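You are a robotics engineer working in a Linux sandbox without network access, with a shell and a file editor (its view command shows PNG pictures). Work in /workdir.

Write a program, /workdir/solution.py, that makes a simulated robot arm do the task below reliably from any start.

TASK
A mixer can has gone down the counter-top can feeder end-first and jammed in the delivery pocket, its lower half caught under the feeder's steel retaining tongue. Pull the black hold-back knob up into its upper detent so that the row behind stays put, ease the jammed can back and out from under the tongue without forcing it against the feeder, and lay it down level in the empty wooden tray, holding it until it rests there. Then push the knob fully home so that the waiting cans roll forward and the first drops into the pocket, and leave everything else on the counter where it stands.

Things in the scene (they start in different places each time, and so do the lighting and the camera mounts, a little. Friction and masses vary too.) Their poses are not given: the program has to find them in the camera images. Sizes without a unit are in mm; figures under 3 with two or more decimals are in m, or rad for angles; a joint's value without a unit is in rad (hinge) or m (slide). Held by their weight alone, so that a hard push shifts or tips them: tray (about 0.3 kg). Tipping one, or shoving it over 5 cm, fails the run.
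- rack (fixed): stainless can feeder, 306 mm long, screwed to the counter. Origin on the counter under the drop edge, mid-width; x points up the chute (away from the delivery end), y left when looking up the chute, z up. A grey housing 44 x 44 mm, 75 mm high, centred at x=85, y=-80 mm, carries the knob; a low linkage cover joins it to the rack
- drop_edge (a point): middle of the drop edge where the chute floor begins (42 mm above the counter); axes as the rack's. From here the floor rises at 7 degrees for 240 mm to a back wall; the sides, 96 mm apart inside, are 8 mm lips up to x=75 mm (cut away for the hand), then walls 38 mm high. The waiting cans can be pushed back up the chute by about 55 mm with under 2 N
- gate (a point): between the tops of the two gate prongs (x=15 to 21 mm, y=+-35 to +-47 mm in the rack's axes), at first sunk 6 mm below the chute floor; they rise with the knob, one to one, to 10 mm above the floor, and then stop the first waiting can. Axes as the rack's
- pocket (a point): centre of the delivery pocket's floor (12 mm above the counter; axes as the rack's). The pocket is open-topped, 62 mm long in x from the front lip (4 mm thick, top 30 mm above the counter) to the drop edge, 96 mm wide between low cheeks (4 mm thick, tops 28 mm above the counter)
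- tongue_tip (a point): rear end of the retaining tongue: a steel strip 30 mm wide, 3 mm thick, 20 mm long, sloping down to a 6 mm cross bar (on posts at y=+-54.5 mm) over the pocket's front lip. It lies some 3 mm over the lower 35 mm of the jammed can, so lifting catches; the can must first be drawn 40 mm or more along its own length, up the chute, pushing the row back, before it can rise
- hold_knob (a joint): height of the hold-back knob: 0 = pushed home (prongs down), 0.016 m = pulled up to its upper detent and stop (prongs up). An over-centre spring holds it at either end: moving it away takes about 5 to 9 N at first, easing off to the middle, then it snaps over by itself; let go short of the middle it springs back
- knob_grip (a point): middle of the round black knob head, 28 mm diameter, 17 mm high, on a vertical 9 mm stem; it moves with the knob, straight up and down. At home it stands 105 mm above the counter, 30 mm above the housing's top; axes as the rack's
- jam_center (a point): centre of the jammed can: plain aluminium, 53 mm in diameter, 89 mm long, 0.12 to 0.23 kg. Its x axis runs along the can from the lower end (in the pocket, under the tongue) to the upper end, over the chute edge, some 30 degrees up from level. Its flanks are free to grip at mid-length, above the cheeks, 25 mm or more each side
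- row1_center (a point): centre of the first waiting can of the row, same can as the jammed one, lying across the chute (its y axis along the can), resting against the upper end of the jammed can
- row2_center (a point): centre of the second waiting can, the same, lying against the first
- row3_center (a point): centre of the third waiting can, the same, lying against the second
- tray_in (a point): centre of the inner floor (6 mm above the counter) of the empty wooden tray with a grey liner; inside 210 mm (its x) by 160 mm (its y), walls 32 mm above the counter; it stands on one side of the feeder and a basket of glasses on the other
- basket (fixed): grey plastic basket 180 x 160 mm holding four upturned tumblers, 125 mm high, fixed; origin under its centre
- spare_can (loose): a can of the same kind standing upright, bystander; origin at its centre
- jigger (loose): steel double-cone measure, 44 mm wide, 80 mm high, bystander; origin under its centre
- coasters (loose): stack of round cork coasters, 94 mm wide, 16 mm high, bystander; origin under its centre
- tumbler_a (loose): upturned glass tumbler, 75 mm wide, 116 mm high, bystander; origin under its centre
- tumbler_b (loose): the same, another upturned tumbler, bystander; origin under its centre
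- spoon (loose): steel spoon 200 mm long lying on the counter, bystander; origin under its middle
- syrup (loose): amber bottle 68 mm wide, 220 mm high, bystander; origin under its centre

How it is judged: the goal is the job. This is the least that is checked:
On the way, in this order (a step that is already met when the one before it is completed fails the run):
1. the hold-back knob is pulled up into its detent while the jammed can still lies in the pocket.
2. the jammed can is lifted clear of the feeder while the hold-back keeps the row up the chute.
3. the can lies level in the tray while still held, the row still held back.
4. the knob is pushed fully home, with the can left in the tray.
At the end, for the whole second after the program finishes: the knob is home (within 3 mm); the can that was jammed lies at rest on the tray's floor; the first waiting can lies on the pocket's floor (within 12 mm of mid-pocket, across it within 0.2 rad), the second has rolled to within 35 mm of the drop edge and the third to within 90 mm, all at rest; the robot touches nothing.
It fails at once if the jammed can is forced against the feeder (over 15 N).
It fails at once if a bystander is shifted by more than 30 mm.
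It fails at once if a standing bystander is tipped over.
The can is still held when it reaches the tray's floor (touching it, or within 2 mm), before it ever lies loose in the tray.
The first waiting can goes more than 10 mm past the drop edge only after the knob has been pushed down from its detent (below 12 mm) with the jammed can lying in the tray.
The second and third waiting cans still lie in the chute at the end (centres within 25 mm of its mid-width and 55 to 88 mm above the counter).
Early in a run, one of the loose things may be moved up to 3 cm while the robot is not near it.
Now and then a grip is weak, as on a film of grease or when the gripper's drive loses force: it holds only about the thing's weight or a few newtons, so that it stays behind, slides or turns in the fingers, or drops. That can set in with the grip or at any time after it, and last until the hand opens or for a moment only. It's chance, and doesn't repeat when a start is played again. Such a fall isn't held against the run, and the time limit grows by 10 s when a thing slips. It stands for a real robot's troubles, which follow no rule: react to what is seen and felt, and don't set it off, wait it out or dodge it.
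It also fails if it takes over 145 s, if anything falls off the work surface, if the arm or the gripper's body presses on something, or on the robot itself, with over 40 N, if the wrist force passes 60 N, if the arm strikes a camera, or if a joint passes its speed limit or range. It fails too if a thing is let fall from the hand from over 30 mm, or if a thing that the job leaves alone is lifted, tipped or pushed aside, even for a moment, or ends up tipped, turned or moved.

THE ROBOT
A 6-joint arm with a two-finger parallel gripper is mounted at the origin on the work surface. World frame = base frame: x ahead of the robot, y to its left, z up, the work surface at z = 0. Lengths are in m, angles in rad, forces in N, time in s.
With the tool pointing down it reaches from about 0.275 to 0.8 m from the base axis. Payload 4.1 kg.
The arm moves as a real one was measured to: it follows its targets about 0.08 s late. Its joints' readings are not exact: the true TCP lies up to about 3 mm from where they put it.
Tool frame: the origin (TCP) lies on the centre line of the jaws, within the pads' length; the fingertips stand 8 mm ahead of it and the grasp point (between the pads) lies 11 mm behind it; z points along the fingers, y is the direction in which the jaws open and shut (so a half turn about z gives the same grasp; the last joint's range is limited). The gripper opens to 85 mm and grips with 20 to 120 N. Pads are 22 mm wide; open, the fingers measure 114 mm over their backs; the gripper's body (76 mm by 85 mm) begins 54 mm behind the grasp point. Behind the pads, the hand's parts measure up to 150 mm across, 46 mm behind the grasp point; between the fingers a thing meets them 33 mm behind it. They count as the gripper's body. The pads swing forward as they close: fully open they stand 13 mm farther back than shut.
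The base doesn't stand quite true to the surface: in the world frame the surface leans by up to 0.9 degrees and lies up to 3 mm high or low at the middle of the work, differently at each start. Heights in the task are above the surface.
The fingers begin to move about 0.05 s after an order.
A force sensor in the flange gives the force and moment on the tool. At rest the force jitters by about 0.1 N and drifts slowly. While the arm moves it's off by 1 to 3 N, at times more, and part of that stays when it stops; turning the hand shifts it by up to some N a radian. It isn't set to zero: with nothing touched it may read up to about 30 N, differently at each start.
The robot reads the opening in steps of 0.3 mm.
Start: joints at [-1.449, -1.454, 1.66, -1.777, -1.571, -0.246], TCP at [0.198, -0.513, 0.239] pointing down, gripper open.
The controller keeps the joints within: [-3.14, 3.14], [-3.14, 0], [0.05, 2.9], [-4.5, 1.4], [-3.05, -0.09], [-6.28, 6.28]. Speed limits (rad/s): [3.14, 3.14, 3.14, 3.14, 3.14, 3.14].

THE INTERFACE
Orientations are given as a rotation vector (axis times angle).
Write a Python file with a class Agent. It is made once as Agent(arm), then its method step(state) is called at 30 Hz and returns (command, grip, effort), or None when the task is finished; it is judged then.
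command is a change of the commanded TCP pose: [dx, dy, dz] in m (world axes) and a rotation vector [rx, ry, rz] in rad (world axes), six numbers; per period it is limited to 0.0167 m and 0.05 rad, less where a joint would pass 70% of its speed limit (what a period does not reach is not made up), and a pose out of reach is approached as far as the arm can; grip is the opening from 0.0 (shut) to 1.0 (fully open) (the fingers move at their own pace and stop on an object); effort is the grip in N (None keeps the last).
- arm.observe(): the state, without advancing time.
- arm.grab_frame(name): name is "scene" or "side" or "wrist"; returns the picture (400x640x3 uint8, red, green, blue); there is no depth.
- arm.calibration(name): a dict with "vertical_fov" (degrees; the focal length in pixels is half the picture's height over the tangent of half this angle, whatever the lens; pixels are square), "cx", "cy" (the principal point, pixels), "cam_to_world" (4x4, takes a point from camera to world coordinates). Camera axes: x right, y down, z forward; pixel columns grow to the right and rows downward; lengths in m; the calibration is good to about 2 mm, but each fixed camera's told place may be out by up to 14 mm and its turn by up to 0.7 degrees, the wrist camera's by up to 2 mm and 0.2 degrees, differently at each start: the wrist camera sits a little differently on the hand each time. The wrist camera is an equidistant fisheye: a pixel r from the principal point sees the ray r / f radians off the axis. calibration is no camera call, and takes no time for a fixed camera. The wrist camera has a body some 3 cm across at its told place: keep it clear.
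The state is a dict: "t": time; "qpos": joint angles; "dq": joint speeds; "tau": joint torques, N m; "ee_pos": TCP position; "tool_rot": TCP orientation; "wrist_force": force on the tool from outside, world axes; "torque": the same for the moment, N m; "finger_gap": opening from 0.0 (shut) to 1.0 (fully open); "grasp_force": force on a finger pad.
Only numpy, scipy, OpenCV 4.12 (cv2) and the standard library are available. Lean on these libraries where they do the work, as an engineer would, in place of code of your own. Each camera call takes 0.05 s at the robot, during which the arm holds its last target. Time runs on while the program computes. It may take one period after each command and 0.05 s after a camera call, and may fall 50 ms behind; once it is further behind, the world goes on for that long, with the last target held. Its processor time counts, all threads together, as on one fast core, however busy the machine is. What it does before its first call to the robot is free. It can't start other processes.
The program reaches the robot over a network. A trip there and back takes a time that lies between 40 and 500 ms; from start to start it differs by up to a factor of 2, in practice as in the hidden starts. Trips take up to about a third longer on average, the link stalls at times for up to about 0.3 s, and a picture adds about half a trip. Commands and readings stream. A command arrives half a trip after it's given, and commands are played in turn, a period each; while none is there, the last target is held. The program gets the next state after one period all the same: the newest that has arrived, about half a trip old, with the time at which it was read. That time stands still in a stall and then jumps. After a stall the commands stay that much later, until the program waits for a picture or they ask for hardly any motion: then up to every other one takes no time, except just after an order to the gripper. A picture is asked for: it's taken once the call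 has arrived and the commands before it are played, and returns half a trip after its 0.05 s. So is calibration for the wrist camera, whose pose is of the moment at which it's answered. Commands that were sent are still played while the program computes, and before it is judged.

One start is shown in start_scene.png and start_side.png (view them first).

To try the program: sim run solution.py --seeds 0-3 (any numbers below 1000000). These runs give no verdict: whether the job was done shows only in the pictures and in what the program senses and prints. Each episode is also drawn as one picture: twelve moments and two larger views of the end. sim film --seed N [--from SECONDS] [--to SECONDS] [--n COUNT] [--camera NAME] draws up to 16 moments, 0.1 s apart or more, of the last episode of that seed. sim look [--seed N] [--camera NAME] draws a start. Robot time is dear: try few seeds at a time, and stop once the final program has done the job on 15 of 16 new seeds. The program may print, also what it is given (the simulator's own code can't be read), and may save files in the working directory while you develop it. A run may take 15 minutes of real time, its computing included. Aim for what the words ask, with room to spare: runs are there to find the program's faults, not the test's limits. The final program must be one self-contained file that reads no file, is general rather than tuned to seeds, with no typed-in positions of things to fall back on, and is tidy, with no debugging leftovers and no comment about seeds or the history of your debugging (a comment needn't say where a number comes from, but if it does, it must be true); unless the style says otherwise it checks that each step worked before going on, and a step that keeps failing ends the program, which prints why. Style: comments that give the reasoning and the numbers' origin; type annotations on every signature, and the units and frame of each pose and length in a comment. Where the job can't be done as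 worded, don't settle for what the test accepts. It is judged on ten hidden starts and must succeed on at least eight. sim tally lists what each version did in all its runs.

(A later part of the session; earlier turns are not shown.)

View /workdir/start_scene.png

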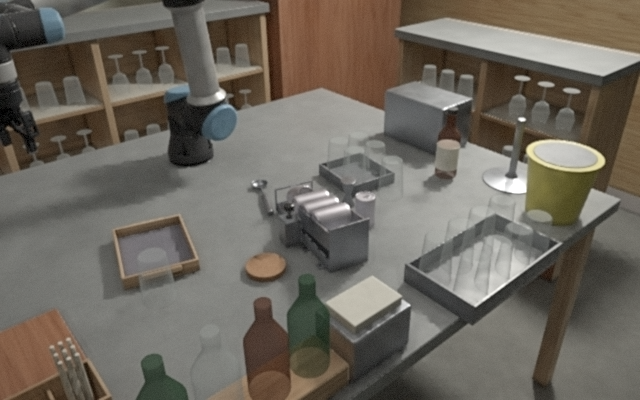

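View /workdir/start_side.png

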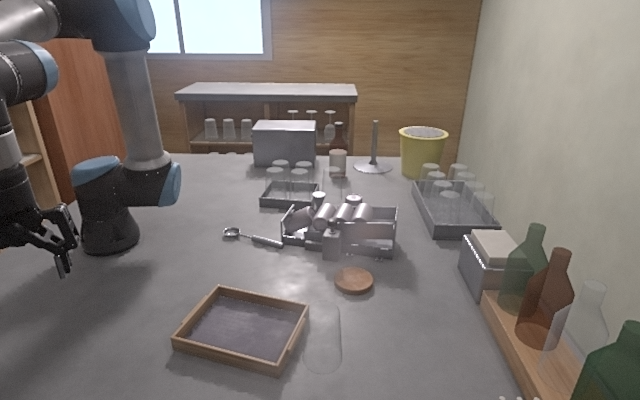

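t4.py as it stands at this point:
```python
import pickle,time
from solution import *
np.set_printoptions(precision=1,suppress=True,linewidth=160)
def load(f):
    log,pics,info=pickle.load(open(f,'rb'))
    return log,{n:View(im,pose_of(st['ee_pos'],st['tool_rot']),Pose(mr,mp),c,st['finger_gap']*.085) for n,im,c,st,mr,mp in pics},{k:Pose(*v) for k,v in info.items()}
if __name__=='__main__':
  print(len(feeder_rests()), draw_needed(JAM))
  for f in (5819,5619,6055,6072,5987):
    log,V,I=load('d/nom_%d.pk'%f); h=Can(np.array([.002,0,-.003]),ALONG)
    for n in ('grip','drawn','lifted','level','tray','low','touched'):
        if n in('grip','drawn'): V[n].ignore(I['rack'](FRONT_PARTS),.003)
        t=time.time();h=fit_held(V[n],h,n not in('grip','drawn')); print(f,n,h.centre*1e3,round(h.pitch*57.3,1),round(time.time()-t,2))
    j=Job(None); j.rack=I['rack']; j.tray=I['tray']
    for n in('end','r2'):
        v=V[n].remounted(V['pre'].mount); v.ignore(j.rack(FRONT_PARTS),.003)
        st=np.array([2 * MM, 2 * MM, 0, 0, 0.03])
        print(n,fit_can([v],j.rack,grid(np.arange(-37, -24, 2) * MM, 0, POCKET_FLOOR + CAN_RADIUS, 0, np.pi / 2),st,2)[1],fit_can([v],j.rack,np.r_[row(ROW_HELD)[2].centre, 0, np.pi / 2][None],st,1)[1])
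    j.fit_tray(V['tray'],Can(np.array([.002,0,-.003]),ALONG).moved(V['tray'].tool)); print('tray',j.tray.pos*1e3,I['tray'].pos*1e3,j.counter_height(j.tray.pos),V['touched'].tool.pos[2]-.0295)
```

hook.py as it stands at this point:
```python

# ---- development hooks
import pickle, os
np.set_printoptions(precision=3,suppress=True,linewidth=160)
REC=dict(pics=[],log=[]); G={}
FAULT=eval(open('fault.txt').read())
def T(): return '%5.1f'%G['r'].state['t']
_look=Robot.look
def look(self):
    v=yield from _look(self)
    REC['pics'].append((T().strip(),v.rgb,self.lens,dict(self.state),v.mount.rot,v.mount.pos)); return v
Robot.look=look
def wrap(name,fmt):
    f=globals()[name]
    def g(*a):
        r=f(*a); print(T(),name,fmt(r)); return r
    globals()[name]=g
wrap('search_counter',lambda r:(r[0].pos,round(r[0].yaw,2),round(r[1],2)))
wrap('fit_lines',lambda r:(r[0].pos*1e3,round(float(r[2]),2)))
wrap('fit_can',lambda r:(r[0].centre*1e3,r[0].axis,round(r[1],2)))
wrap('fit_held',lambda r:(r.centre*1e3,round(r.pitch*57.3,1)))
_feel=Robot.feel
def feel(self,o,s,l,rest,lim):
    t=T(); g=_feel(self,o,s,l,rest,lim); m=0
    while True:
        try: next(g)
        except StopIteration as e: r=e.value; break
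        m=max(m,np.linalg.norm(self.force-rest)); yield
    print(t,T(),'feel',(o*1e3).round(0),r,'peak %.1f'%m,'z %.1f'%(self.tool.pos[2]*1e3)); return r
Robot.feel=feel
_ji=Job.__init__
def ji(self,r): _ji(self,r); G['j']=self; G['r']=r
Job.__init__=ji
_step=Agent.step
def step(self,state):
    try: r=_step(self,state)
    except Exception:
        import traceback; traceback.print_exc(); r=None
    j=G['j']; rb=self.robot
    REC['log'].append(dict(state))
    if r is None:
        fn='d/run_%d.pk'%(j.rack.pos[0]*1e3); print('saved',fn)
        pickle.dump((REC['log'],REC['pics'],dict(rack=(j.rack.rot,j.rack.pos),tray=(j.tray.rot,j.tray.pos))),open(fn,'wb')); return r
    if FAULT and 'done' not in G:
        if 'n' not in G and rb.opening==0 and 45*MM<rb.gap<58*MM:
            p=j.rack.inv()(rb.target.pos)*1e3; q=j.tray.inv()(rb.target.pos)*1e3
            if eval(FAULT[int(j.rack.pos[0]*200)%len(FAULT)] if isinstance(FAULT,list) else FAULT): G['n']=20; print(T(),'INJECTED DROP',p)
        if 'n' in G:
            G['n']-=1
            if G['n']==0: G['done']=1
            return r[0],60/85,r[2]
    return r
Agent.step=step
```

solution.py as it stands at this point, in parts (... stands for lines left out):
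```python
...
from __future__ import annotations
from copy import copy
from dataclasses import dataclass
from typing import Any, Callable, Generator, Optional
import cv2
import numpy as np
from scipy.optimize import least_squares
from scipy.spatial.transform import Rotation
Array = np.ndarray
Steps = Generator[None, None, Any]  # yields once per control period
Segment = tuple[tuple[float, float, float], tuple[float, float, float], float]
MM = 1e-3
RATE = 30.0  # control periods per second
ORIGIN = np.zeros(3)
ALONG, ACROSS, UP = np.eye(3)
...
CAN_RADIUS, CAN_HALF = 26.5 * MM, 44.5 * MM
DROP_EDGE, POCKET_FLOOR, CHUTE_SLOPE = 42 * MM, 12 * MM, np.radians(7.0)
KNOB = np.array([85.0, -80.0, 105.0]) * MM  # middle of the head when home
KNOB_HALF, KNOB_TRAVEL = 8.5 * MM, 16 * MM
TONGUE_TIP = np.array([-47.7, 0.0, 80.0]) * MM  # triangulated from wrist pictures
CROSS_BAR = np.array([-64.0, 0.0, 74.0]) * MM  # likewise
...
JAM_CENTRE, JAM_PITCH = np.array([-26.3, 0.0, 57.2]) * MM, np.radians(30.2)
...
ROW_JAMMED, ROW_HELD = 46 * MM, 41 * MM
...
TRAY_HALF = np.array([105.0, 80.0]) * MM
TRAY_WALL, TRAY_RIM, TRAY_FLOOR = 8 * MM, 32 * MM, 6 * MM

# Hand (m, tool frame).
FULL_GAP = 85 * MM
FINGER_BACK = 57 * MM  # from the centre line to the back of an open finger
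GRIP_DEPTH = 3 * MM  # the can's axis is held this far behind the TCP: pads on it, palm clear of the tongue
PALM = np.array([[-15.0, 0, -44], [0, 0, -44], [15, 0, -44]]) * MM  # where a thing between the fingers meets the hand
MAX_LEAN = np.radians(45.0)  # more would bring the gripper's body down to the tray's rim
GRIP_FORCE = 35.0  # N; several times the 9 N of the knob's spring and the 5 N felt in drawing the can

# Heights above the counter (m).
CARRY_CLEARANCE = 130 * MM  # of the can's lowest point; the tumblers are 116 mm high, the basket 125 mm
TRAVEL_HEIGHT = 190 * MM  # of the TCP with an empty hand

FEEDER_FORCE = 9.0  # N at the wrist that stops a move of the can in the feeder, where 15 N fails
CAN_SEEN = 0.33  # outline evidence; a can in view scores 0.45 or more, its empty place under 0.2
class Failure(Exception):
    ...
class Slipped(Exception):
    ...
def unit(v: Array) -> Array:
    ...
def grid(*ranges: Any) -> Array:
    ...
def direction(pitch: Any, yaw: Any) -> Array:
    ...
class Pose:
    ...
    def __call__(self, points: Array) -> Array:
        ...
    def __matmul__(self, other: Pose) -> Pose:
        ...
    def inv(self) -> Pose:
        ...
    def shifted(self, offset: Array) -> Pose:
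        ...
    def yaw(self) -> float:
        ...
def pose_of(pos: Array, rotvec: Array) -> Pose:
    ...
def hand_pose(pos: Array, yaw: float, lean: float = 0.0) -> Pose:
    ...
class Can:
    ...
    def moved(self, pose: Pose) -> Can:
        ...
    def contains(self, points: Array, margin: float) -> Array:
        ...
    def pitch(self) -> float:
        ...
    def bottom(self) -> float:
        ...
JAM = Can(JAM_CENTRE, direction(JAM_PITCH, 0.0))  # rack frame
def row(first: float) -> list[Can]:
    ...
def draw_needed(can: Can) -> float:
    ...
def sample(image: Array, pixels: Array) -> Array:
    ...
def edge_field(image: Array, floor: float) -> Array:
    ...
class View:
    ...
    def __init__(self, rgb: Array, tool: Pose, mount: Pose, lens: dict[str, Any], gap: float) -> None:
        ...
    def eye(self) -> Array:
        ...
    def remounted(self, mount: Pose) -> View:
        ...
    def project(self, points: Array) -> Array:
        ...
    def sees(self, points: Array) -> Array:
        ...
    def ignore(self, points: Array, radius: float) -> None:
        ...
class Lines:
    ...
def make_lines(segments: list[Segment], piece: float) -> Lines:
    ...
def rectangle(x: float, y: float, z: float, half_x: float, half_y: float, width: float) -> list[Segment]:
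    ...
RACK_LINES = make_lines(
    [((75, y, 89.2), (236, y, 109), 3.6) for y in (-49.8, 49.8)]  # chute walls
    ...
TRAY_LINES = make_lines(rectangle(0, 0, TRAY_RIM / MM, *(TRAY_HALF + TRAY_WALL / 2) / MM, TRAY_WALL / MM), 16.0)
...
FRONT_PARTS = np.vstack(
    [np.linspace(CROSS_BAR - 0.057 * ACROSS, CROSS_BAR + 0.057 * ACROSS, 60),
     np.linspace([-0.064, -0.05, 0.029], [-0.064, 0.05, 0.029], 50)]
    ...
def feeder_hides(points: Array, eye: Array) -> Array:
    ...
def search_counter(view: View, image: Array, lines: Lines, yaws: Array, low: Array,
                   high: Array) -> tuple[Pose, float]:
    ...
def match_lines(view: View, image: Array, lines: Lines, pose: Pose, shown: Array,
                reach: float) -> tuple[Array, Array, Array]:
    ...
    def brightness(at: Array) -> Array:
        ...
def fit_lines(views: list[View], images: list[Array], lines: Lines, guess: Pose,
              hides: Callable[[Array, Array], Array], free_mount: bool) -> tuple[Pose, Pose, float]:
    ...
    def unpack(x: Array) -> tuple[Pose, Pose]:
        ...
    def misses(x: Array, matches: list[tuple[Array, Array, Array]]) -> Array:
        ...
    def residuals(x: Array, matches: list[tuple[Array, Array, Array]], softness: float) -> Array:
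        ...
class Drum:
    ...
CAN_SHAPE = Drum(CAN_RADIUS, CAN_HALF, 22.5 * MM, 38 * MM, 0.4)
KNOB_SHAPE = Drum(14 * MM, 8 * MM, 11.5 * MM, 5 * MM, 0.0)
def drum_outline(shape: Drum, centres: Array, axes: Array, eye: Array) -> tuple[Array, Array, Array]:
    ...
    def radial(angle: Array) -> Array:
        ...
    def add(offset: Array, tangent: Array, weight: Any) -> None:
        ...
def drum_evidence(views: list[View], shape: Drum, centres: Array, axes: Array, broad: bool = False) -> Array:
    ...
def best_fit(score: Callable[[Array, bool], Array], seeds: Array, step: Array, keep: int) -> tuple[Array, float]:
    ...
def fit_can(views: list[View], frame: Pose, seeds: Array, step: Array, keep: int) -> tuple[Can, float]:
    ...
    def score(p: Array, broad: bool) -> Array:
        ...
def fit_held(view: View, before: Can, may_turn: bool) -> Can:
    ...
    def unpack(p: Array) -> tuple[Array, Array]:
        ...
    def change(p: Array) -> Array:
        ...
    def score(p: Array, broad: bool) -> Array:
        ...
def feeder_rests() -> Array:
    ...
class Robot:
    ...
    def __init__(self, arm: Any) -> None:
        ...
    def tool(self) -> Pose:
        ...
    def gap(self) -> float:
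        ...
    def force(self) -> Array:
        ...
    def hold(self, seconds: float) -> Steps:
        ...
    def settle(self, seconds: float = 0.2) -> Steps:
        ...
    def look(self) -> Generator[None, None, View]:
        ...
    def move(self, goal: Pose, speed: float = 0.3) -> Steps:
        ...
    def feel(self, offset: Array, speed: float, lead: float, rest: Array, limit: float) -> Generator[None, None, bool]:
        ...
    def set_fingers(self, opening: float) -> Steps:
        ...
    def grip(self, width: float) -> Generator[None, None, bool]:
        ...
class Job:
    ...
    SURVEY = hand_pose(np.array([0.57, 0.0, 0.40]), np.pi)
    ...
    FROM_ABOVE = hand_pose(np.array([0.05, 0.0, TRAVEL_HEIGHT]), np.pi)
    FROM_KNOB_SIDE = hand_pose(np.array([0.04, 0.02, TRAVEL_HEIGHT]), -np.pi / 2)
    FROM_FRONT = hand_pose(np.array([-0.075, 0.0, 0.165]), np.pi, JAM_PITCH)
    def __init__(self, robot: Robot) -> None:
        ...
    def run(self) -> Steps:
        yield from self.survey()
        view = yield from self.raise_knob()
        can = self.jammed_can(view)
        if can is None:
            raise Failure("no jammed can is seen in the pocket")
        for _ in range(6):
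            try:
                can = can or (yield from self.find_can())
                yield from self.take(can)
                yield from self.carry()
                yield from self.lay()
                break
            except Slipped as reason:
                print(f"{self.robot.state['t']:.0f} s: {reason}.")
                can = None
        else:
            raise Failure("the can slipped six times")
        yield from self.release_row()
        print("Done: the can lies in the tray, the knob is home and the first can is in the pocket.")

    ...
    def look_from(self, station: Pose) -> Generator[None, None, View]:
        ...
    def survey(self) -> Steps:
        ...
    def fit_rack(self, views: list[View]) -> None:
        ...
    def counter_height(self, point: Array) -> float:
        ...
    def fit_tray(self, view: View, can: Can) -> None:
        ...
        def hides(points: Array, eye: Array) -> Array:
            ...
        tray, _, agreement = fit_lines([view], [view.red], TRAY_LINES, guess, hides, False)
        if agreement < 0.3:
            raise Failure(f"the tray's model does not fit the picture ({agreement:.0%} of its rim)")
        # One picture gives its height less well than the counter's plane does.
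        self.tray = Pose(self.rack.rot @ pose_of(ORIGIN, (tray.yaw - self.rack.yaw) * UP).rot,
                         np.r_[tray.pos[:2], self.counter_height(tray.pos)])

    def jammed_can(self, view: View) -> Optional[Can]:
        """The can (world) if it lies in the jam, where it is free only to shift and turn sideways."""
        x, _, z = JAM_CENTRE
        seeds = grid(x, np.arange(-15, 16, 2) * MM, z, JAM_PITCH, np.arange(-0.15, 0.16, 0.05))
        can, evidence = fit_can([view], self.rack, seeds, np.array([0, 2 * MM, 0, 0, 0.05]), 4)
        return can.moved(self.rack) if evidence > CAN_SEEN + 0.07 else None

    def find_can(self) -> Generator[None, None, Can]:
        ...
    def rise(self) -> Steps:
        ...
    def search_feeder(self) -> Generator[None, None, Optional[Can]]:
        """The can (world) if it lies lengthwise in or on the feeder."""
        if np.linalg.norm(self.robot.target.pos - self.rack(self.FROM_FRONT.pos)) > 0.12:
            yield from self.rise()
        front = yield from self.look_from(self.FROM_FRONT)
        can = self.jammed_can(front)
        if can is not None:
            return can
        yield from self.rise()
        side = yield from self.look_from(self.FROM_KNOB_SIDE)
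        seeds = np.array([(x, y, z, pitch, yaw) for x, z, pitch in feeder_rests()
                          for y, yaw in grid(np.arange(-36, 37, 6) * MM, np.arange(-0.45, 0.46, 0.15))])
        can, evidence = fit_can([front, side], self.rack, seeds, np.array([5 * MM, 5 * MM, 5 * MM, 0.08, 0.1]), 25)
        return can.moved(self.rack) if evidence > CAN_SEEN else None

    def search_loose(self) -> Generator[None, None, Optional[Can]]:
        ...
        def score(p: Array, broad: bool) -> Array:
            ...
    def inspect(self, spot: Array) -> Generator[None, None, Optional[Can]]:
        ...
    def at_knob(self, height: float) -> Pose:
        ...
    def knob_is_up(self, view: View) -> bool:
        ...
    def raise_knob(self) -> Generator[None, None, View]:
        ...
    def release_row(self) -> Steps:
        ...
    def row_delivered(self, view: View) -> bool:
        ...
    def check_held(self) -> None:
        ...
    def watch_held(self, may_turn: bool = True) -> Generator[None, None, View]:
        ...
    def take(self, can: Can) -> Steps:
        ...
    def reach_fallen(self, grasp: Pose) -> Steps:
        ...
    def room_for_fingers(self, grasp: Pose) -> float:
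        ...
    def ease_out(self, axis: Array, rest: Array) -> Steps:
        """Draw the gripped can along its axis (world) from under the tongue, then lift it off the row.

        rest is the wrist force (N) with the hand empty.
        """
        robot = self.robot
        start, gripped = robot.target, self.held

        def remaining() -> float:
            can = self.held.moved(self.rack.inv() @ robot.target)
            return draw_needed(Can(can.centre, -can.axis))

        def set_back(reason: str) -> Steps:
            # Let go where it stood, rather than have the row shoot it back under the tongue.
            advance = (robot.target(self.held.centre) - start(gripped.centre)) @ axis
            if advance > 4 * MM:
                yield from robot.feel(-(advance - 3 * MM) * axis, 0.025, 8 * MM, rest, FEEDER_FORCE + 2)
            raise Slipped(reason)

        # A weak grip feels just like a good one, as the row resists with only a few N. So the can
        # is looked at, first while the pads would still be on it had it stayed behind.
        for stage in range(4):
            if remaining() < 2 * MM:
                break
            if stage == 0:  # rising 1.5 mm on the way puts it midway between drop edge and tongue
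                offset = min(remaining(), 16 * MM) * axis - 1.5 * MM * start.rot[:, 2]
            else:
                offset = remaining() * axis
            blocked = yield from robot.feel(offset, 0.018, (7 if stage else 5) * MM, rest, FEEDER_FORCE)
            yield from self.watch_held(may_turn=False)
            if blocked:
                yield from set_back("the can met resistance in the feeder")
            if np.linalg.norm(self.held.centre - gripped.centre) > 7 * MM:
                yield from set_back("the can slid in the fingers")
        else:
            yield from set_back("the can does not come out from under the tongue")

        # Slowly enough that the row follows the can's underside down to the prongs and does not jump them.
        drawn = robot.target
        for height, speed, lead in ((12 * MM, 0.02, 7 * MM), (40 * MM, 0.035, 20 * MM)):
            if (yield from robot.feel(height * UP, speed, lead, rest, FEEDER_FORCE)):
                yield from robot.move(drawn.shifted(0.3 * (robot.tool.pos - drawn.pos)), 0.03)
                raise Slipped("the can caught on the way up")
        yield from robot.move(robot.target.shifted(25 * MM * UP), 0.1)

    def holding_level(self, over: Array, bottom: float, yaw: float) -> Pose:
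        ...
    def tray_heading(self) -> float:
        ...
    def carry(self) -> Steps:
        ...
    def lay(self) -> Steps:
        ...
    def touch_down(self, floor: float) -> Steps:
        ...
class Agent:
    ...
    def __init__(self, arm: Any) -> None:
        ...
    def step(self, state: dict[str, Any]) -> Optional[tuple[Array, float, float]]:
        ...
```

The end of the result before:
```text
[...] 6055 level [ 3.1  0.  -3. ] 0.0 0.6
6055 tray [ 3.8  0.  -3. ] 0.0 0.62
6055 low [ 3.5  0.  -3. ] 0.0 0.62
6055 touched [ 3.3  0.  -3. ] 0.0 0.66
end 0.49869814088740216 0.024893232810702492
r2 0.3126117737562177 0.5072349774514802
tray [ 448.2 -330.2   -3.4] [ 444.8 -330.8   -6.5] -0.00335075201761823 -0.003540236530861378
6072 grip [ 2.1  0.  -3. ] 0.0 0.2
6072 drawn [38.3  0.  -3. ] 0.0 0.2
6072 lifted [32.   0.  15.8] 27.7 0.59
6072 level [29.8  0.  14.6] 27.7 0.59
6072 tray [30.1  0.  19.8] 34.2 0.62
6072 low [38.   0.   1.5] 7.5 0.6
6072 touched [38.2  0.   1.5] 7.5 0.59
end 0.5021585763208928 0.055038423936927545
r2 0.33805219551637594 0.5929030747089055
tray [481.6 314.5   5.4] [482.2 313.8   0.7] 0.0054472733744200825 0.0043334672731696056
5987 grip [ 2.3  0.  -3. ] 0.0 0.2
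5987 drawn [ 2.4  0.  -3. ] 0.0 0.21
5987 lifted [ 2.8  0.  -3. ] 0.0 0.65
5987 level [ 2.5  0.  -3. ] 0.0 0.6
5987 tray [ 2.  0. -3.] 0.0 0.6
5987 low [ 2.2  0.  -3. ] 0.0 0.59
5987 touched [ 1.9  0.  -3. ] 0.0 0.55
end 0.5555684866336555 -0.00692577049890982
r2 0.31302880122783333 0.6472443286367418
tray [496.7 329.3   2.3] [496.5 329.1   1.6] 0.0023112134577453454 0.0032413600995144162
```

```bash
cd /workdir; cat solution.py hook.py > dev.py; sim run dev.py --seeds 1,2,4 | cut -c1-170
```

```text
seed 1: ran (87.73 s, 2.74 s of it while the program computed)
  peaks (forces smoothed over 0.04 s; joint_speed as a share of its limit): {'wrist_N': 18.48, 'joint_speed': 0.55}
  printed:
      4.0 search_counter (array([0.584, 0.051, 0.   ]), 0.22, 0.49)
      4.0 search_counter (array([ 0.493, -0.337,  0.   ]), 0.31, 0.7)
     10.0 fit_lines (array([582.062,  51.883,   1.294]), 0.84)
     12.9  14.0 feel [ 0.  0. 16.] False peak 8.8 z 112.8
     18.8 fit_lines (array([581.847,  52.165,   1.591]), 0.86)
     18.8 fit_can (array([-26.3  ,  -0.967,  57.2  ]), array([ 0.864, -0.025,  0.503]), 0.55)
     22.5  23.0 feel [13.  3.  9.] True peak 8.3 z 56.7
     23.9 fit_held (array([-0.158,  0.   , -3.   ]), -0.0)
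     23.9  24.1 feel [-2. -0. -1.] False peak 4.6 z 59.1
    24 s: the can met resistance in the feeder.
     27.4 fit_can (array([-26.3  ,  -1.714,  57.2  ]), array([ 0.864, -0.026,  0.503]), 0.59)
     30.9  31.4 feel [13.  2.  9.] True peak 6.9 z 56.7
     32.5 fit_held (array([-0.288, -0.   , -3.   ]), 0.0)
     32.5  32.7 feel [-2. -0. -1.] False peak 4.0 z 59.1
    33 s: the can met resistance in the feeder.
     36.1 fit_can (array([-26.3  ,  -2.552,  57.2  ]), array([ 0.864, -0.035,  0.503]), 0.56)
     39.6  40.1 feel [13.  2.  9.] True peak 8.2 z 56.7
     41.1 fit_held (array([-0.625,  0.   , -3.   ]), -0.0)
     41.1  41.3 feel [-2. -0. -1.] False peak 4.5 z 59.1
    41 s: the can met resistance in the feeder.
     44.8 fit_can (array([-26.3  ,  -3.223,  57.2  ]), array([ 0.863, -0.039,  0.503]), 0.56)
     48.3  50.0 feel [13.  2.  9.] False peak 9.0 z 62.9
     50.9 fit_held (array([-0.272,  0.   , -3.   ]), -0.0)
     50.9  53.5 feel [24.  4. 14.] False peak 4.3 z 76.2
     54.4 fit_held (array([ 0.659,  0.   , -3.   ]), -0.0)
     54.4  55.4 feel [ 0.  0. 12.] False peak 3.6 z 85.6
     55.4  56.6 feel [ 0.  0. 40.] False peak 3.4 z 114.6
     58.0 fit_held (array([-0.236,  0.   , -3.   ]), -0.0)
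     64.1 fit_held (array([ 1.066,  0.   , -3.   ]), -0.0)
     64.1 search_counter (array([ 0.509, -0.324,  0.   ]), 0.26, 0.48)
     64.1 fit_lines (array([ 503.563, -323.396,   -4.256]), 0.9)
     66.5 fit_held (array([ 0.804,  0.   , -3.   ]), -0.0)
     67.6  69.9 feel [ -0.  -0. -14.] True peak 2.7 z 32.3
     71.5 fit_held (array([ 0.985,  0.   , -3.   ]), -0.0)
     75.3 fit_can (array([-0.991,  0.357, 32.21 ]), array([-0.019,  1.   ,  0.   ]), 0.72)
     78.4  79.8 feel [ -0.  -0. -18.] False peak 5.7 z 132.8
     80.4  82.4 feel [-0. -0. -9.] True peak 5.1 z 121.4
     86.2 fit_can (array([-33.126,  -1.408,  38.5  ]), array([0.083, 0.997, 0.   ]), 0.57)
     86.2 fit_can (array([138.003,  -4.974,  86.651]), array([-0.002,  1.   ,  0.   ]), 0.1)
    Done: the can lies in the tray, the knob is home and the first can is in the pocket.
    saved d/run_581.pk
seed 2: ran (70.19 s, 2.88 s of it while the program computed)
  peaks (forces smoothed over 0.04 s; joint_speed as a share of its limit): {'wrist_N': 18.9, 'joint_speed': 0.55}
  printed:
      4.5 search_counter (array([ 0.56 , -0.033,  0.   ]), 0.04, 0.61)
      4.5 search_counter (array([ 0.478, -0.337,  0.   ]), 0.24, 0.74)
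     11.2 fit_lines (array([562.078, -32.872,   0.356]), 0.81)
     14.4  15.6 feel [ 0.  0. 16.] False peak 9.0 z 111.1
     20.5 fit_lines (array([561.894, -32.809,  -0.975]), 0.75)
     20.5 fit_can (array([-26.3  ,  -2.723,  57.2  ]), array([ 0.864, -0.035,  0.503]), 0.64)
     24.7  27.0 feel [13.  0.  9.] False peak 6.1 z 60.1
     28.2 fit_held (array([ 2.345,  0.   , -3.   ]), -0.0)
     28.2  31.7 feel [27.  0. 15.] False peak 4.8 z 75.3
     32.8 fit_held (array([ 2.35,  0.  , -3.  ]), -0.0)
     32.8  34.0 feel [ 0.  0. 12.] False peak 3.9 z 84.7
     34.0  35.5 feel [ 0.  0. 40.] False peak 3.9 z 113.8
     37.1 fit_held (array([ 2.64,  0.  , -3.  ]), -0.0)
     43.1 fit_held (array([ 3.143,  0.   , -3.   ]), -0.0)
     43.1 search_counter (array([ 0.485, -0.336,  0.   ]), 0.24, 0.48)
     43.1 fit_lines (array([ 483.085, -334.029,   -3.169]), 0.76)
     45.9 fit_held (array([ 3.018,  0.   , -3.   ]), -0.0)
     47.4  50.3 feel [ -0.  -0. -14.] True peak 2.1 z 25.5
     52.6 fit_held (array([ 2.779,  0.   , -3.   ]), -0.0)
     57.1 fit_can (array([-0.673,  0.103, 34.445]), array([-0.002,  1.   ,  0.   ]), 0.65)
     60.0  61.5 feel [ -0.  -0. -18.] False peak 6.1 z 130.8
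     62.2  64.3 feel [-0. -0. -9.] True peak 4.8 z 120.1
     68.5 fit_can (array([-38.152,  -1.117,  38.5  ]), array([-0.011,  1.   ,  0.   ]), 0.5)
     68.5 fit_can (array([142.239,  -7.331,  86.651]), array([0.034, 0.999, 0.   ]), 0.06)
    Done: the can lies in the tray, the knob is home and the first can is in the pocket.
    saved d/run_561.pk
seed 4: ran (71.3 s, 3.19 s of it while the program computed)
  peaks (forces smoothed over 0.04 s; joint_speed as a share of its limit): {'wrist_N': 20.01, 'joint_speed': 0.55}
  printed:
      4.0 search_counter (array([0.608, 0.003, 0.   ]), 6.07, 0.47)
      4.0 search_counter (array([0.475, 0.32 , 0.   ]), 6.04, 0.64)
     10.2 fit_lines (array([607.365,   4.714,   2.526]), 0.63)
     13.2  14.1 feel [ 0.  0. 16.] False peak 12.6 z 112.1
     18.9 fit_lines (array([607.075,   4.544,   3.402]), 0.59)
     18.9 fit_can (array([-26.3 ,  -0.07,  57.2 ]), array([ 0.864, -0.022,  0.503]), 0.73)
     22.7  23.2 feel [13. -3.  9.] True peak 8.9 z 58.7
     24.2 fit_held (array([-0.23,  0.  , -3.  ]), -0.0)
     24.2  24.4 feel [-2.  1. -1.] False peak 4.7 z 61.0
    24 s: the can met resistance in the feeder.
     27.8 fit_can (array([-26.3  ,  -0.852,  57.2  ]), array([ 0.864, -0.013,  0.503]), 0.72)
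     31.3  33.0 feel [13. -3.  9.] False peak 8.7 z 65.0
     33.8 fit_held (array([ 0.21,  0.  , -3.  ]), -0.0)
     33.8  36.5 feel [24. -6. 14.] False peak 4.1 z 78.9
     37.3 fit_held (array([ 0.974,  0.   , -3.   ]), -0.0)
     37.3  38.4 feel [ 0.  0. 12.] False peak 3.3 z 87.3
     38.4  39.6 feel [ 0.  0. 40.] False peak 3.6 z 117.1
     41.0 fit_held (array([ 0.572,  0.   , -3.   ]), -0.0)
     46.4 fit_held (array([ 0.706,  0.   , -3.   ]), -0.0)
     46.4 search_counter (array([0.488, 0.312, 0.   ]), 6.04, 0.49)
     46.4 fit_lines (array([481.322, 314.715,   5.491]), 0.81)
     48.6 fit_held (array([ 1.008,  0.   , -3.   ]), -0.0)
     50.2  53.8 feel [ -0.  -0. -14.] True peak 3.9 z 33.1
     55.5 fit_held (array([ 0.456,  0.   , -3.   ]), -0.0)
     59.5 fit_can (array([-0.2  ,  0.665, 32.241]), array([-0.017,  1.   ,  0.   ]), 0.6)
     63.1  64.3 feel [ -0.  -0. -18.] False peak 5.7 z 133.6
     64.9  66.0 feel [-0. -0. -9.] True peak 5.4 z 125.3
     69.8 fit_can (array([-39.07 ,  -1.569,  38.5  ]), array([0.021, 1.   , 0.   ]), 0.51)
     69.8 fit_can (array([149.147,  -1.457,  86.651]), array([0.042, 0.999, 0.   ]), 0.03)
    Done: the can lies in the tray, the knob is home and the first can is in the pocket.
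    saved d/run_607.pk
seed 1 drawn, picture: /workdir/pics/film_10_1.png
seed 2 drawn, picture: /workdir/pics/film_10_2.png
seed 4 drawn, picture: /workdir/pics/film_10_4.png
3 run
```

```bash
cd /workdir; cat > t5.py <<'E'
from t4 import *
import sys
for f,a,b in (('581',20.5,25),('581',47.5,50.5),('607',21,25),('607',31,33),('561',23,27)):
    log,V,I=load('d/run_%s.pk'%f); r=I['rack']; print(f); f0=None; last=0
    B=np.array([JAM.axis,ACROSS,np.cross(JAM.axis,ACROSS)])
    for st in log:
        if a<st['t']<b:
            F=B@(st['wrist_force']@r.rot)
            if f0 is None: f0=F
            if st['t']-last>.09: last=st['t']; print(round(st['t'],2),B@(r.inv()(st['ee_pos'])-JAM_CENTRE)*1e3,F-f0,round(st['grasp_force']),round(st['finger_gap']*85,1))
E
python3 t5.py
```

```text
581
20.51 [ 0.1 -0.4 38.7] [0. 0. 0.] 0 85.1
20.61 [ 0.1 -0.5 32.4] [-1.3 -0.9  0.1] 0 85.1
20.71 [ 0.  -0.6 25.2] [-0.3 -0.1 -0. ] 0 85.1
20.82 [ 0.  -0.7 16.5] [-0.7 -0.2  0.2] 0 85.1
20.93 [-0.  -0.8  9.6] [-0.6 -0.5 -0.1] 0 85.1
21.43 [-0. -1. -3.] [-0.4 -0.1 -0.2] 0 85.1
21.52 [-0. -1. -3.] [-0.4 -0.  -0.1] 0 85.1
21.64 [-0. -1. -3.] [-0.2  0.2 -0.1] 0 85.1
21.76 [-0. -1. -3.] [-0.5  0.2  0.1] 0 85.1
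21.86 [-0. -1. -3.] [-0.5  0.3  0. ] 0 85.1
21.97 [-0. -1. -3.] [-0.5  0.1 -0.2] 0 77.3
22.49 [ 0.1 -1.2 -2.9] [-1.6 -1.   4.7] 38 51.6
22.61 [ 0.1 -1.2 -2.9] [-1.6 -1.   4.6] 38 51.6
22.71 [ 0.1 -1.2 -2.9] [-1.8 -1.   4.4] 38 51.6
22.81 [ 0.1 -1.2 -2.9] [-1.6 -0.9  4.5] 38 51.6
22.9 [ 0.1 -1.2 -2.9] [-1.7 -1.   4.6] 38 51.6
23.01 [ 0.3 -1.2 -2.9] [-6.5 -0.9  7.4] 38 51.6
23.11 [ 1.7 -1.1 -2.9] [-6.   0.1  3.9] 38 51.6
23.23 [ 3.8 -1.1 -2.7] [-4.  -0.4  0.8] 37 51.6
24.03 [ 4.7 -1.1 -2.7] [-4.6 -0.2  1.2] 37 51.6
24.13 [ 4.7 -1.1 -2.7] [-4.6 -0.1  1.4] 37 51.6
24.23 [ 4.7 -1.1 -2.7] [-4.8 -0.1  1.3] 37 51.6
24.35 [ 4.7 -1.1 -2.7] [-4.6 -0.1  1.7] 37 51.6
24.47 [ 4.7 -1.2 -2.7] [-3.3 -0.2  0.3] 37 51.6
24.65 [ 2.8 -1.1 -2.6] [-0.6  0.2 -0.6] 0 58.4
581
47.51 [-0.  -3.3 -3. ] [0. 0. 0.] 0 85.1
47.6 [-0.  -3.3 -3. ] [-0.1  0.3  0.1] 0 85.1
47.7 [-0.  -3.3 -3. ] [-0.1  0.3 -0. ] 0 77.3
48.28 [ 0.1 -3.5 -2.9] [-0.8 -1.2  4.1] 38 51.6
48.4 [ 0.1 -3.5 -2.9] [-0.5 -1.   4.1] 38 51.6
48.52 [ 0.1 -3.5 -2.9] [-0.6 -0.8  4.3] 38 51.6
48.62 [ 0.1 -3.5 -2.9] [-1.  -1.1  4.1] 38 51.6
48.73 [ 0.1 -3.5 -2.9] [-0.9 -1.1  4.4] 38 51.6
48.85 [ 0.6 -3.5 -2.9] [-6.1 -0.5  6.6] 38 51.6
48.95 [ 2.2 -3.4 -2.9] [-5.   0.   3.8] 38 51.6
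49.05 [ 3.9 -3.4 -2.7] [-3.6  0.   1.4] 37 51.6
49.17 [ 4.7 -3.5 -2.6] [-3.4 -0.   0.6] 37 51.6
49.27 [ 4.7 -3.4 -2.7] [-3.6  0.1  1. ] 37 51.6
49.41 [ 5.  -3.5 -2.7] [-5.   0.1  0.8] 37 51.6
49.5 [ 6.3 -3.5 -2.6] [-3.4  0.2 -0.6] 37 51.6
49.6 [ 7.6 -3.5 -2.5] [-3.8  0.5 -1.6] 37 51.6
49.69 [ 8.8 -3.6 -2.3] [-2.6 -0.1 -2. ] 37 51.6
49.79 [ 9.2 -3.6 -2.3] [-3.1 -0.1 -1.9] 37 51.6
49.89 [ 9.6 -3.6 -2.3] [-3.3 -0.  -2.3] 37 51.6
50.01 [11.  -3.6 -2.2] [-2.8  0.4 -2.3] 37 51.6
50.1 [11.8 -3.7 -2.1] [-3.1  0.2 -2.4] 37 51.6
50.2 [12.7 -3.7 -2. ] [-3.4  0.  -2.1] 37 51.6
50.29 [13.6 -3.7 -1.9] [-3.   0.5 -1.9] 37 51.6
607
21.02 [ 0.   0.3 15.9] [0. 0. 0.] 0 85.1
21.51 [-0.1 -0.1 -3. ] [ 0.8  0.7 -0.5] 0 85.1
21.62 [-0.  -0.1 -3. ] [ 0.8  0.4 -0.6] 0 85.1
21.72 [-0.  -0.1 -3. ] [ 0.6  0.6 -0.6] 0 85.1
21.82 [ 0.  -0.1 -3. ] [ 0.9  0.4 -0.5] 0 85.1
21.94 [ 0.  -0.1 -3. ] [ 1.   0.4 -0.3] 0 78.3
22.04 [ 0.  -0.1 -3. ] [ 0.9  0.4 -0.6] 0 64.7
22.59 [ 0.2 -0.3 -2.9] [-0.  -1.4  3.8] 38 51.6
22.68 [ 0.2 -0.3 -2.9] [-0.  -1.3  3.8] 38 51.6
22.78 [ 0.2 -0.3 -2.9] [-0.1 -1.3  3.9] 38 51.6
22.88 [ 0.2 -0.3 -2.9] [ 0.1 -1.2  4.1] 38 51.6
22.98 [ 0.2 -0.3 -2.9] [ 0.1 -1.4  3.6] 38 51.6
23.09 [ 0.2 -0.3 -2.9] [-0.1 -1.3  4.1] 38 51.6
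23.18 [ 0.3 -0.3 -2.9] [-2.8 -1.4  5.3] 38 51.6
23.28 [ 1.1 -0.2 -2.9] [-4.5  0.2  5.1] 38 51.6
23.38 [ 2.6 -0.1 -2.8] [-3.7 -0.   2.4] 38 51.6
23.58 [ 4.8 -0.2 -2.6] [-2.3  0.1  0.3] 38 51.6
24.36 [ 4.9 -0.2 -2.6] [-3.   0.2  0.6] 38 51.6
24.47 [ 4.9 -0.2 -2.7] [-2.9  0.1  0.7] 38 51.6
24.61 [ 4.9 -0.2 -2.7] [-3.   0.2  0.8] 38 51.6
24.71 [ 4.9 -0.2 -2.6] [-3.   0.3  0.7] 38 51.6
24.82 [ 3.6 -0.2 -2.5] [ 0.4  0.1 -1.5] 37 51.6
24.92 [ 2.7 -0.2 -2.6] [ 0.3  0.2 -0.9] 0 56.2
607
31.27 [ 0.1 -1.  -2.9] [0. 0. 0.] 38 51.6
31.36 [ 0.1 -1.  -2.9] [ 0.4 -0.   0.1] 38 51.6
31.46 [ 0.1 -1.  -2.9] [-0.  -0.2  0.2] 38 51.6
31.57 [ 0.1 -1.  -2.9] [ 0.1 -0.3  0.1] 38 51.6
31.68 [ 0.1 -1.  -2.9] [ 0.2  0.2 -0. ] 38 51.6
31.78 [ 0.4 -1.  -2.9] [-4.7 -0.1  2.4] 38 51.6
31.9 [ 2.  -0.9 -2.9] [-3.2  0.3 -1.4] 38 51.6
32.0 [ 3.  -0.9 -2.8] [-3.6  0.2 -0.7] 38 51.6
32.1 [ 4.3 -0.9 -2.7] [-2.1  0.2 -3.4] 38 51.6
32.2 [ 4.7 -0.9 -2.6] [-1.8  0.4 -3.5] 38 51.6
32.33 [ 5.2 -0.9 -2.7] [-3.   0.5 -3.8] 38 51.6
32.43 [ 6.7 -0.9 -2.5] [-1.7  0.2 -5.1] 38 51.6
32.54 [ 8.1 -1.  -2.4] [-1.7  0.3 -5.7] 38 51.6
32.66 [ 9.1 -1.  -2.3] [-1.4  0.7 -6. ] 38 51.6
32.77 [ 9.3 -1.  -2.3] [-1.6  0.6 -5.9] 38 51.6
32.87 [10.2 -1.  -2.2] [-1.7  0.3 -6. ] 38 51.6
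32.97 [11.4 -1.  -2.1] [-1.9  0.1 -5.9] 38 51.6
561
23.17 [-0.  -2.8 -3. ] [0. 0. 0.] 0 85.1
23.26 [-0.  -2.8 -3. ] [-0.3  0.3  0.2] 0 85.1
23.36 [-0.  -2.8 -3. ] [0.  0.4 0. ] 0 85.1
23.45 [-0.  -2.8 -3. ] [-0.1  0.2  0.1] 0 85.1
23.55 [-0.  -2.8 -3. ] [-0.2  0.2  0. ] 0 85.1
23.78 [-0.  -2.8 -3. ] [-0.1  0.1  0.2] 0 85.1
24.47 [ 0.2 -3.1 -2.8] [-0.7 -1.8  4.3] 38 51.6
24.69 [ 0.2 -3.1 -2.8] [-0.5 -1.6  4.5] 38 51.6
24.79 [ 0.2 -3.1 -2.8] [-0.5 -1.7  4.4] 38 51.6
24.89 [ 0.2 -3.1 -2.8] [-0.6 -1.9  4.2] 38 51.6
24.99 [ 0.2 -3.1 -2.8] [-0.7 -1.3  4.4] 38 51.6
25.19 [ 0.2 -3.1 -2.8] [-0.8 -1.5  4.4] 38 51.6
25.31 [ 0.4 -3.  -2.9] [-2.5 -0.6  1.4] 37 51.6
25.41 [ 1.8 -2.9 -2.9] [-1.6  0.3 -0.4] 18 52.1
25.51 [ 2.5 -2.9 -2.8] [-1.9 -0.1  0.2] 18 52.1
25.61 [ 3.8 -3.  -2.7] [-5.4  0.2  3.3] 40 51.4
25.73 [ 4.7 -3.  -2.6] [-4.1  0.1  1.5] 40 51.4
25.82 [ 4.8 -3.  -2.6] [-4.1  0.1  1.6] 40 51.4
25.98 [ 4.8 -3.  -2.6] [-4.1  0.3  1.6] 40 51.4
26.08 [ 5.2 -3.  -2.6] [-5.  -0.3  1.8] 40 51.4
26.18 [ 6.4 -3.  -2.5] [-3.7 -0.2 -0.2] 40 51.4
26.27 [ 7.2 -3.  -2.5] [-4.6  0.  -0.6] 40 51.4
26.37 [ 8.3 -3.  -2.4] [-3.4  0.1 -1.9] 40 51.4
26.54 [ 9.1 -3.1 -2.3] [-3.6 -0.2 -2.1] 40 51.4
26.64 [ 9.3 -3.1 -2.3] [-3.2 -0.3 -2.1] 40 51.4
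26.74 [ 9.4 -3.1 -2.3] [-3.4 -0.5 -2. ] 40 51.4
26.83 [ 9.5 -3.  -2.3] [-3.5 -0.3 -2.1] 40 51.4
26.93 [10.4 -3.1 -2.2] [-3.7  0.  -2.5] 40 51.4
```

```bash
cd /workdir; python3 - <<'E'
s=open('solution.py').read()
s=s.replace('''        # A weak grip feels just like''','''        # The pads swing forward as they close and press the can some 4 N onto the drop edge. Rising
        # first takes that off, and with it the friction, and leaves the can clear of edge and tongue.
        yield from robot.move(start.shifted(0.8 * MM * axis - 1.4 * MM * start.rot[:, 2]), 0.008)
        # A weak grip feels just like''')
s=s.replace('''            if stage == 0:  # rising 1.5 mm on the way puts it midway between drop edge and tongue
                offset = min(remaining(), 16 * MM) * axis - 1.5 * MM * start.rot[:, 2]
            else:
                offset = remaining() * axis
            blocked = yield from robot.feel(offset, 0.018, (7 if stage else 5) * MM, rest, FEEDER_FORCE)
''','''            length, lead = (remaining(), 7 * MM) if stage else (min(remaining(), 15 * MM), 5 * MM)
            blocked = yield from robot.feel(length * axis, 0.018, lead, rest, FEEDER_FORCE)
''')
s=s.replace("GRIP_FORCE = 35.0","GRIP_FORCE = 30.0")
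s=s.replace('''        view = yield from self.raise_knob()
        can = self.jammed_can(view)
''','''        view = yield from self.raise_knob()
        can = self.jammed_can([above.remounted(view.mount) for above in self.rack_views[1:]] + [view])
''')
s=s.replace("def jammed_can(self, view: View)","def jammed_can(self, views: list[View])").replace("can, evidence = fit_can([view], self.rack, seeds, np.array([0, 2","can, evidence = fit_can(views, self.rack, seeds, np.array([0, 2").replace("self.jammed_can(front)","self.jammed_can([front])")
open('solution.py','w').write(s)
s=open('hook.py').read()
s=s.replace("FAULT[int(j.rack.pos[0]*200)%len(FAULT)] if isinstance(FAULT,list) else FAULT","FAULT[min(FAULT,key=lambda k:abs(k-j.rack.pos[1]*1e3))]").replace("G['n']=20","G['n']=8").replace("60/85","64/85")
s+='''
if os.path.exists('slowgrip'):
    _sf=Robot.set_fingers
    def sf(self,o):
        self.opening=o; f0=self.force; m=0
        if o==0:
            for i in range(45):
                yield
                m=max(m,np.linalg.norm(self.force-f0))
            print(T(),'closing peak %.1f'%m)
        yield from _sf(self,o)
    Robot.set_fingers=sf
'''
open('hook.py','w').write(s)
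E
touch slowgrip
echo '{52:"p[2]>100",-33:"p[2]>140",4:"abs(p[1])>150",37:"p[0]<-70"}' > fault.txt
cat solution.py hook.py > dev.py; sim run dev.py --seeds 1,2,4,5 | cut -c1-170 | grep -v -E "fit_lines|search_counter"; rm slowgrip
```

```text
seed 1: ran (65.63 s, 2.51 s of it while the program computed)
  peaks (forces smoothed over 0.04 s; joint_speed as a share of its limit): {'wrist_N': 18.04, 'joint_speed': 0.55}
  printed:
     12.0 INJECTED DROP [ 85. -80. 103.]
     12.9 closing peak 4.5
     14.1  15.0 feel [ 0.  0. 16.] False peak 8.8 z 112.6
     19.8 fit_can (array([-26.3  ,  -0.154,  57.2  ]), array([0.864, 0.003, 0.503]), 0.47)
     23.9 closing peak 15.2
     25.4  27.2 feel [13.  3.  7.] False peak 5.1 z 63.5
     28.1 fit_held (array([ 0.643,  0.   , -3.   ]), -0.0)
     28.1  30.7 feel [25.  6. 15.] False peak 4.9 z 76.9
     31.7 fit_held (array([ 1.674,  0.   , -3.   ]), -0.0)
     31.7  32.7 feel [ 0.  0. 12.] False peak 4.0 z 86.3
     32.7  33.9 feel [ 0.  0. 40.] False peak 3.8 z 116.0
     35.2 fit_held (array([ 0.319,  0.   , -3.   ]), -0.0)
     41.2 fit_held (array([ 1.126,  0.   , -3.   ]), -0.0)
     43.6 fit_held (array([ 1.767,  0.   , -3.   ]), -0.0)
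     45.0  47.3 feel [ -0.  -0. -15.] True peak 0.9 z 32.3
     48.9 fit_held (array([ 1.11,  0.  , -3.  ]), -0.0)
     53.0 fit_can (array([-0.992,  0.274, 33.106]), array([-0.002,  1.   ,  0.   ]), 0.72)
     56.2  57.5 feel [ -0.  -0. -18.] False peak 5.4 z 133.1
     58.2  60.4 feel [-0. -0. -9.] True peak 5.6 z 121.4
     64.1 fit_can (array([-36.434,  -0.668,  38.5  ]), array([0.005, 1.   , 0.   ]), 0.52)
     64.1 fit_can (array([140.307,  -5.258,  86.651]), array([-0.028,  1.   ,  0.   ]), 0.08)
    Done: the can lies in the tray, the knob is home and the first can is in the pocket.
    saved d/run_581.pk
seed 2: ran (112.04 s, 6.44 s of it while the program computed)
  peaks (forces smoothed over 0.04 s; joint_speed as a share of its limit): {'wrist_N': 27.84, 'joint_speed': 0.55}
  printed:
     13.8 closing peak 11.0
     15.1  16.4 feel [ 0.  0. 16.] False peak 8.7 z 110.9
     21.5 fit_can (array([-26.3  ,  -1.854,  57.2  ]), array([ 0.864, -0.006,  0.503]), 0.56)
     25.6 closing peak 3.4
     27.4  29.6 feel [13.  0.  8.] False peak 4.6 z 61.0
     30.6 fit_held (array([-0.357,  0.   , -3.   ]), -0.0)
     30.6  33.9 feel [24.  1. 14.] False peak 4.6 z 73.9
     35.0 fit_held (array([ 0.358,  0.   , -3.   ]), -0.0)
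     35.0  36.3 feel [ 0.  0. 12.] False peak 4.1 z 83.3
     36.3  38.0 feel [ 0.  0. 40.] False peak 3.7 z 110.2
     38.1 INJECTED DROP [ 12.728  -1.37  141.059]
    40 s: the can left the fingers.
     43.5 fit_can (array([-26.3  , -20.497,  57.2  ]), array([ 0.861, -0.077,  0.503]), 0.21)
     47.4 fit_can (array([-32.001, -21.886,  49.892]), array([0.422, 0.139, 0.896]), 0.29)
     58.8 fit_can (array([  1.188, -13.453,  24.905]), array([-0.993,  0.113, -0.038]), 0.68)
     63.7  65.8 feel [  1.  -0. -12.] False peak 1.3 z 35.8
     65.8  72.2 feel [ 4. 36. -0.] False peak 3.4 z 32.2
     72.2  74.4 feel [  0.   0. -13.] False peak 3.5 z 22.8
     76.6 closing peak 19.4
     79.9 fit_held (array([-3.756, -0.   , -3.   ]), 0.0)
     84.8 fit_held (array([-0.013, -0.   , -3.   ]), 0.0)
     87.4 fit_held (array([-3.615, -0.   , -3.   ]), 0.0)
     89.1  92.5 feel [ -0.  -0. -14.] True peak 3.3 z 23.9
     94.5 fit_held (array([-0.77, -0.  , -3.  ]), 0.0)
     98.9 fit_can (array([-0.352, -2.616, 31.692]), array([-0.015,  1.   ,  0.   ]), 0.63)
    101.8 103.4 feel [ -0.  -0. -18.] False peak 5.9 z 129.9
    104.2 106.3 feel [-0. -0. -9.] True peak 5.3 z 120.1
    110.4 fit_can (array([-38.475,  -1.974,  38.5  ]), array([-0.015,  1.   ,  0.   ]), 0.49)
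    110.4 fit_can (array([143.19 ,  -7.016,  86.651]), array([0.02, 1.  , 0.  ]), 0.03)
    Done: the can lies in the tray, the knob is home and the first can is in the pocket.
    saved d/run_561.pk
seed 4: ran (92.63 s, 5.01 s of it while the program computed)
  peaks (forces smoothed over 0.04 s; joint_speed as a share of its limit): {'wrist_N': 14.26, 'joint_speed': 0.55}
  printed:
     13.1 closing peak 5.8
     14.2  15.1 feel [ 0.  0. 16.] False peak 12.3 z 112.3
     19.9 fit_can (array([-26.3  ,   0.431,  57.2  ]), array([0.864, 0.014, 0.503]), 0.62)
     24.0 closing peak 5.5
     25.5  27.3 feel [13. -3.  7.] False peak 4.3 z 65.0
     28.2 fit_held (array([ 0.91,  0.  , -3.  ]), 0.0)
     28.2  30.6 feel [25. -5. 15.] False peak 4.1 z 78.4
     31.5 fit_held (array([ 0.668,  0.   , -3.   ]), 0.0)
     31.5  32.5 feel [ 0.  0. 12.] False peak 4.0 z 88.1
     32.5  33.6 feel [ 0.  0. 40.] False peak 3.2 z 116.8
     35.0 fit_held (array([-0.106, -0.   , -3.   ]), 0.0)
     38.5 INJECTED DROP [-149.681  152.697  147.896]
    40 s: the can left the fingers.
     50.1 fit_can (array([ 1.604, -1.228, 25.379]), array([0.341, 0.94 , 0.016]), 0.57)
     55.7  59.1 feel [  0.   0. -25.] False peak 1.0 z 31.4
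     61.3 closing peak 25.6
     64.1 fit_held (array([-2.905, -0.   , -3.   ]), 0.0)
     67.6 fit_held (array([-2.86, -0.  , -3.  ]), 0.0)
     70.0 fit_held (array([-2.708, -0.   , -3.   ]), 0.0)
     71.4  75.1 feel [ -0.  -0. -14.] True peak 3.5 z 32.6
     76.7 fit_held (array([ 0.504,  0.   , -3.   ]), 0.0)
     80.8 fit_can (array([ 0.089, -3.031, 30.912]), array([0.005, 1.   , 0.   ]), 0.66)
     84.4  85.5 feel [ -0.  -0. -18.] False peak 6.0 z 133.8
     86.1  87.3 feel [-0. -0. -9.] True peak 2.9 z 125.3
     91.0 fit_can (array([-38.956,  -0.777,  38.5  ]), array([-0.014,  1.   ,  0.   ]), 0.47)
     91.0 fit_can (array([148.023,  -1.432,  86.651]), array([0.054, 0.999, 0.   ]), 0.04)
    Done: the can lies in the tray, the knob is home and the first can is in the pocket.
    saved d/run_607.pk
seed 5: ran (102.23 s, 5.39 s of it while the program computed)
  peaks (forces smoothed over 0.04 s; joint_speed as a share of its limit): {'wrist_N': 18.02, 'joint_speed': 0.55}
  printed:
     14.5 closing peak 6.1
     15.8  16.9 feel [ 0.  0. 16.] False peak 11.3 z 109.7
     22.0 fit_can (array([-26.3  ,   0.929,  57.2  ]), array([ 0.864, -0.024,  0.503]), 0.58)
     26.2 closing peak 12.6
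     27.9  30.0 feel [13. -2.  7.] False peak 3.6 z 60.5
     31.1 fit_held (array([ 0.648,  0.   , -3.   ]), -0.0)
     31.1  34.2 feel [25. -4. 15.] False peak 3.6 z 74.5
     35.3 fit_held (array([ 0.11,  0.  , -3.  ]), -0.0)
     35.3  36.5 feel [ 0.  0. 12.] False peak 2.9 z 83.7
     36.5  38.1 feel [ 0.  0. 40.] False peak 2.4 z 109.9
     39.7 fit_held (array([ 1.966,  0.   , -3.   ]), -0.0)
     41.5 INJECTED DROP [-71.944   2.372 154.244]
    45 s: the can left the fingers.
     55.7 fit_can (array([-2.703, -1.054, 26.553]), array([-0.999,  0.04 ,  0.024]), 0.5)
     60.7  65.0 feel [ -1.   0. -25.] False peak 0.8 z 26.6
     67.2 closing peak 9.5
     70.4 fit_held (array([-0.473, -0.   , -3.   ]), 0.0)
     75.0 fit_held (array([-0.374, -0.   , -3.   ]), 0.0)
     77.6 fit_held (array([ 0.254,  0.   , -3.   ]), 0.0)
     79.2  81.9 feel [ -0.  -0. -15.] True peak 2.9 z 32.8
     84.0 fit_held (array([-0.215, -0.   , -3.   ]), 0.0)
     88.1 fit_can (array([-0.414,  0.882, 32.052]), array([0.012, 1.   , 0.   ]), 0.68)
     92.0  93.5 feel [ -0.  -0. -18.] False peak 6.0 z 129.9
     94.3  96.4 feel [-0. -0. -9.] True peak 5.2 z 119.9
    100.6 fit_can (array([-23.369,  -1.874,  38.5  ]), array([0.117, 0.993, 0.   ]), 0.54)
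    100.6 fit_can (array([146.33 ,  -1.641,  86.651]), array([0.071, 0.997, 0.   ]), -0.01)
    Done: the can lies in the tray, the knob is home and the first can is in the pocket.
    saved d/run_598.pk
seed 1 drawn, picture: /workdir/pics/film_14_1.png
seed 2 drawn, picture: /workdir/pics/film_14_2.png
seed 4 drawn, picture: /workdir/pics/film_14_4.png
seed 5 drawn, picture: /workdir/pics/film_14_5.png
4 run
```

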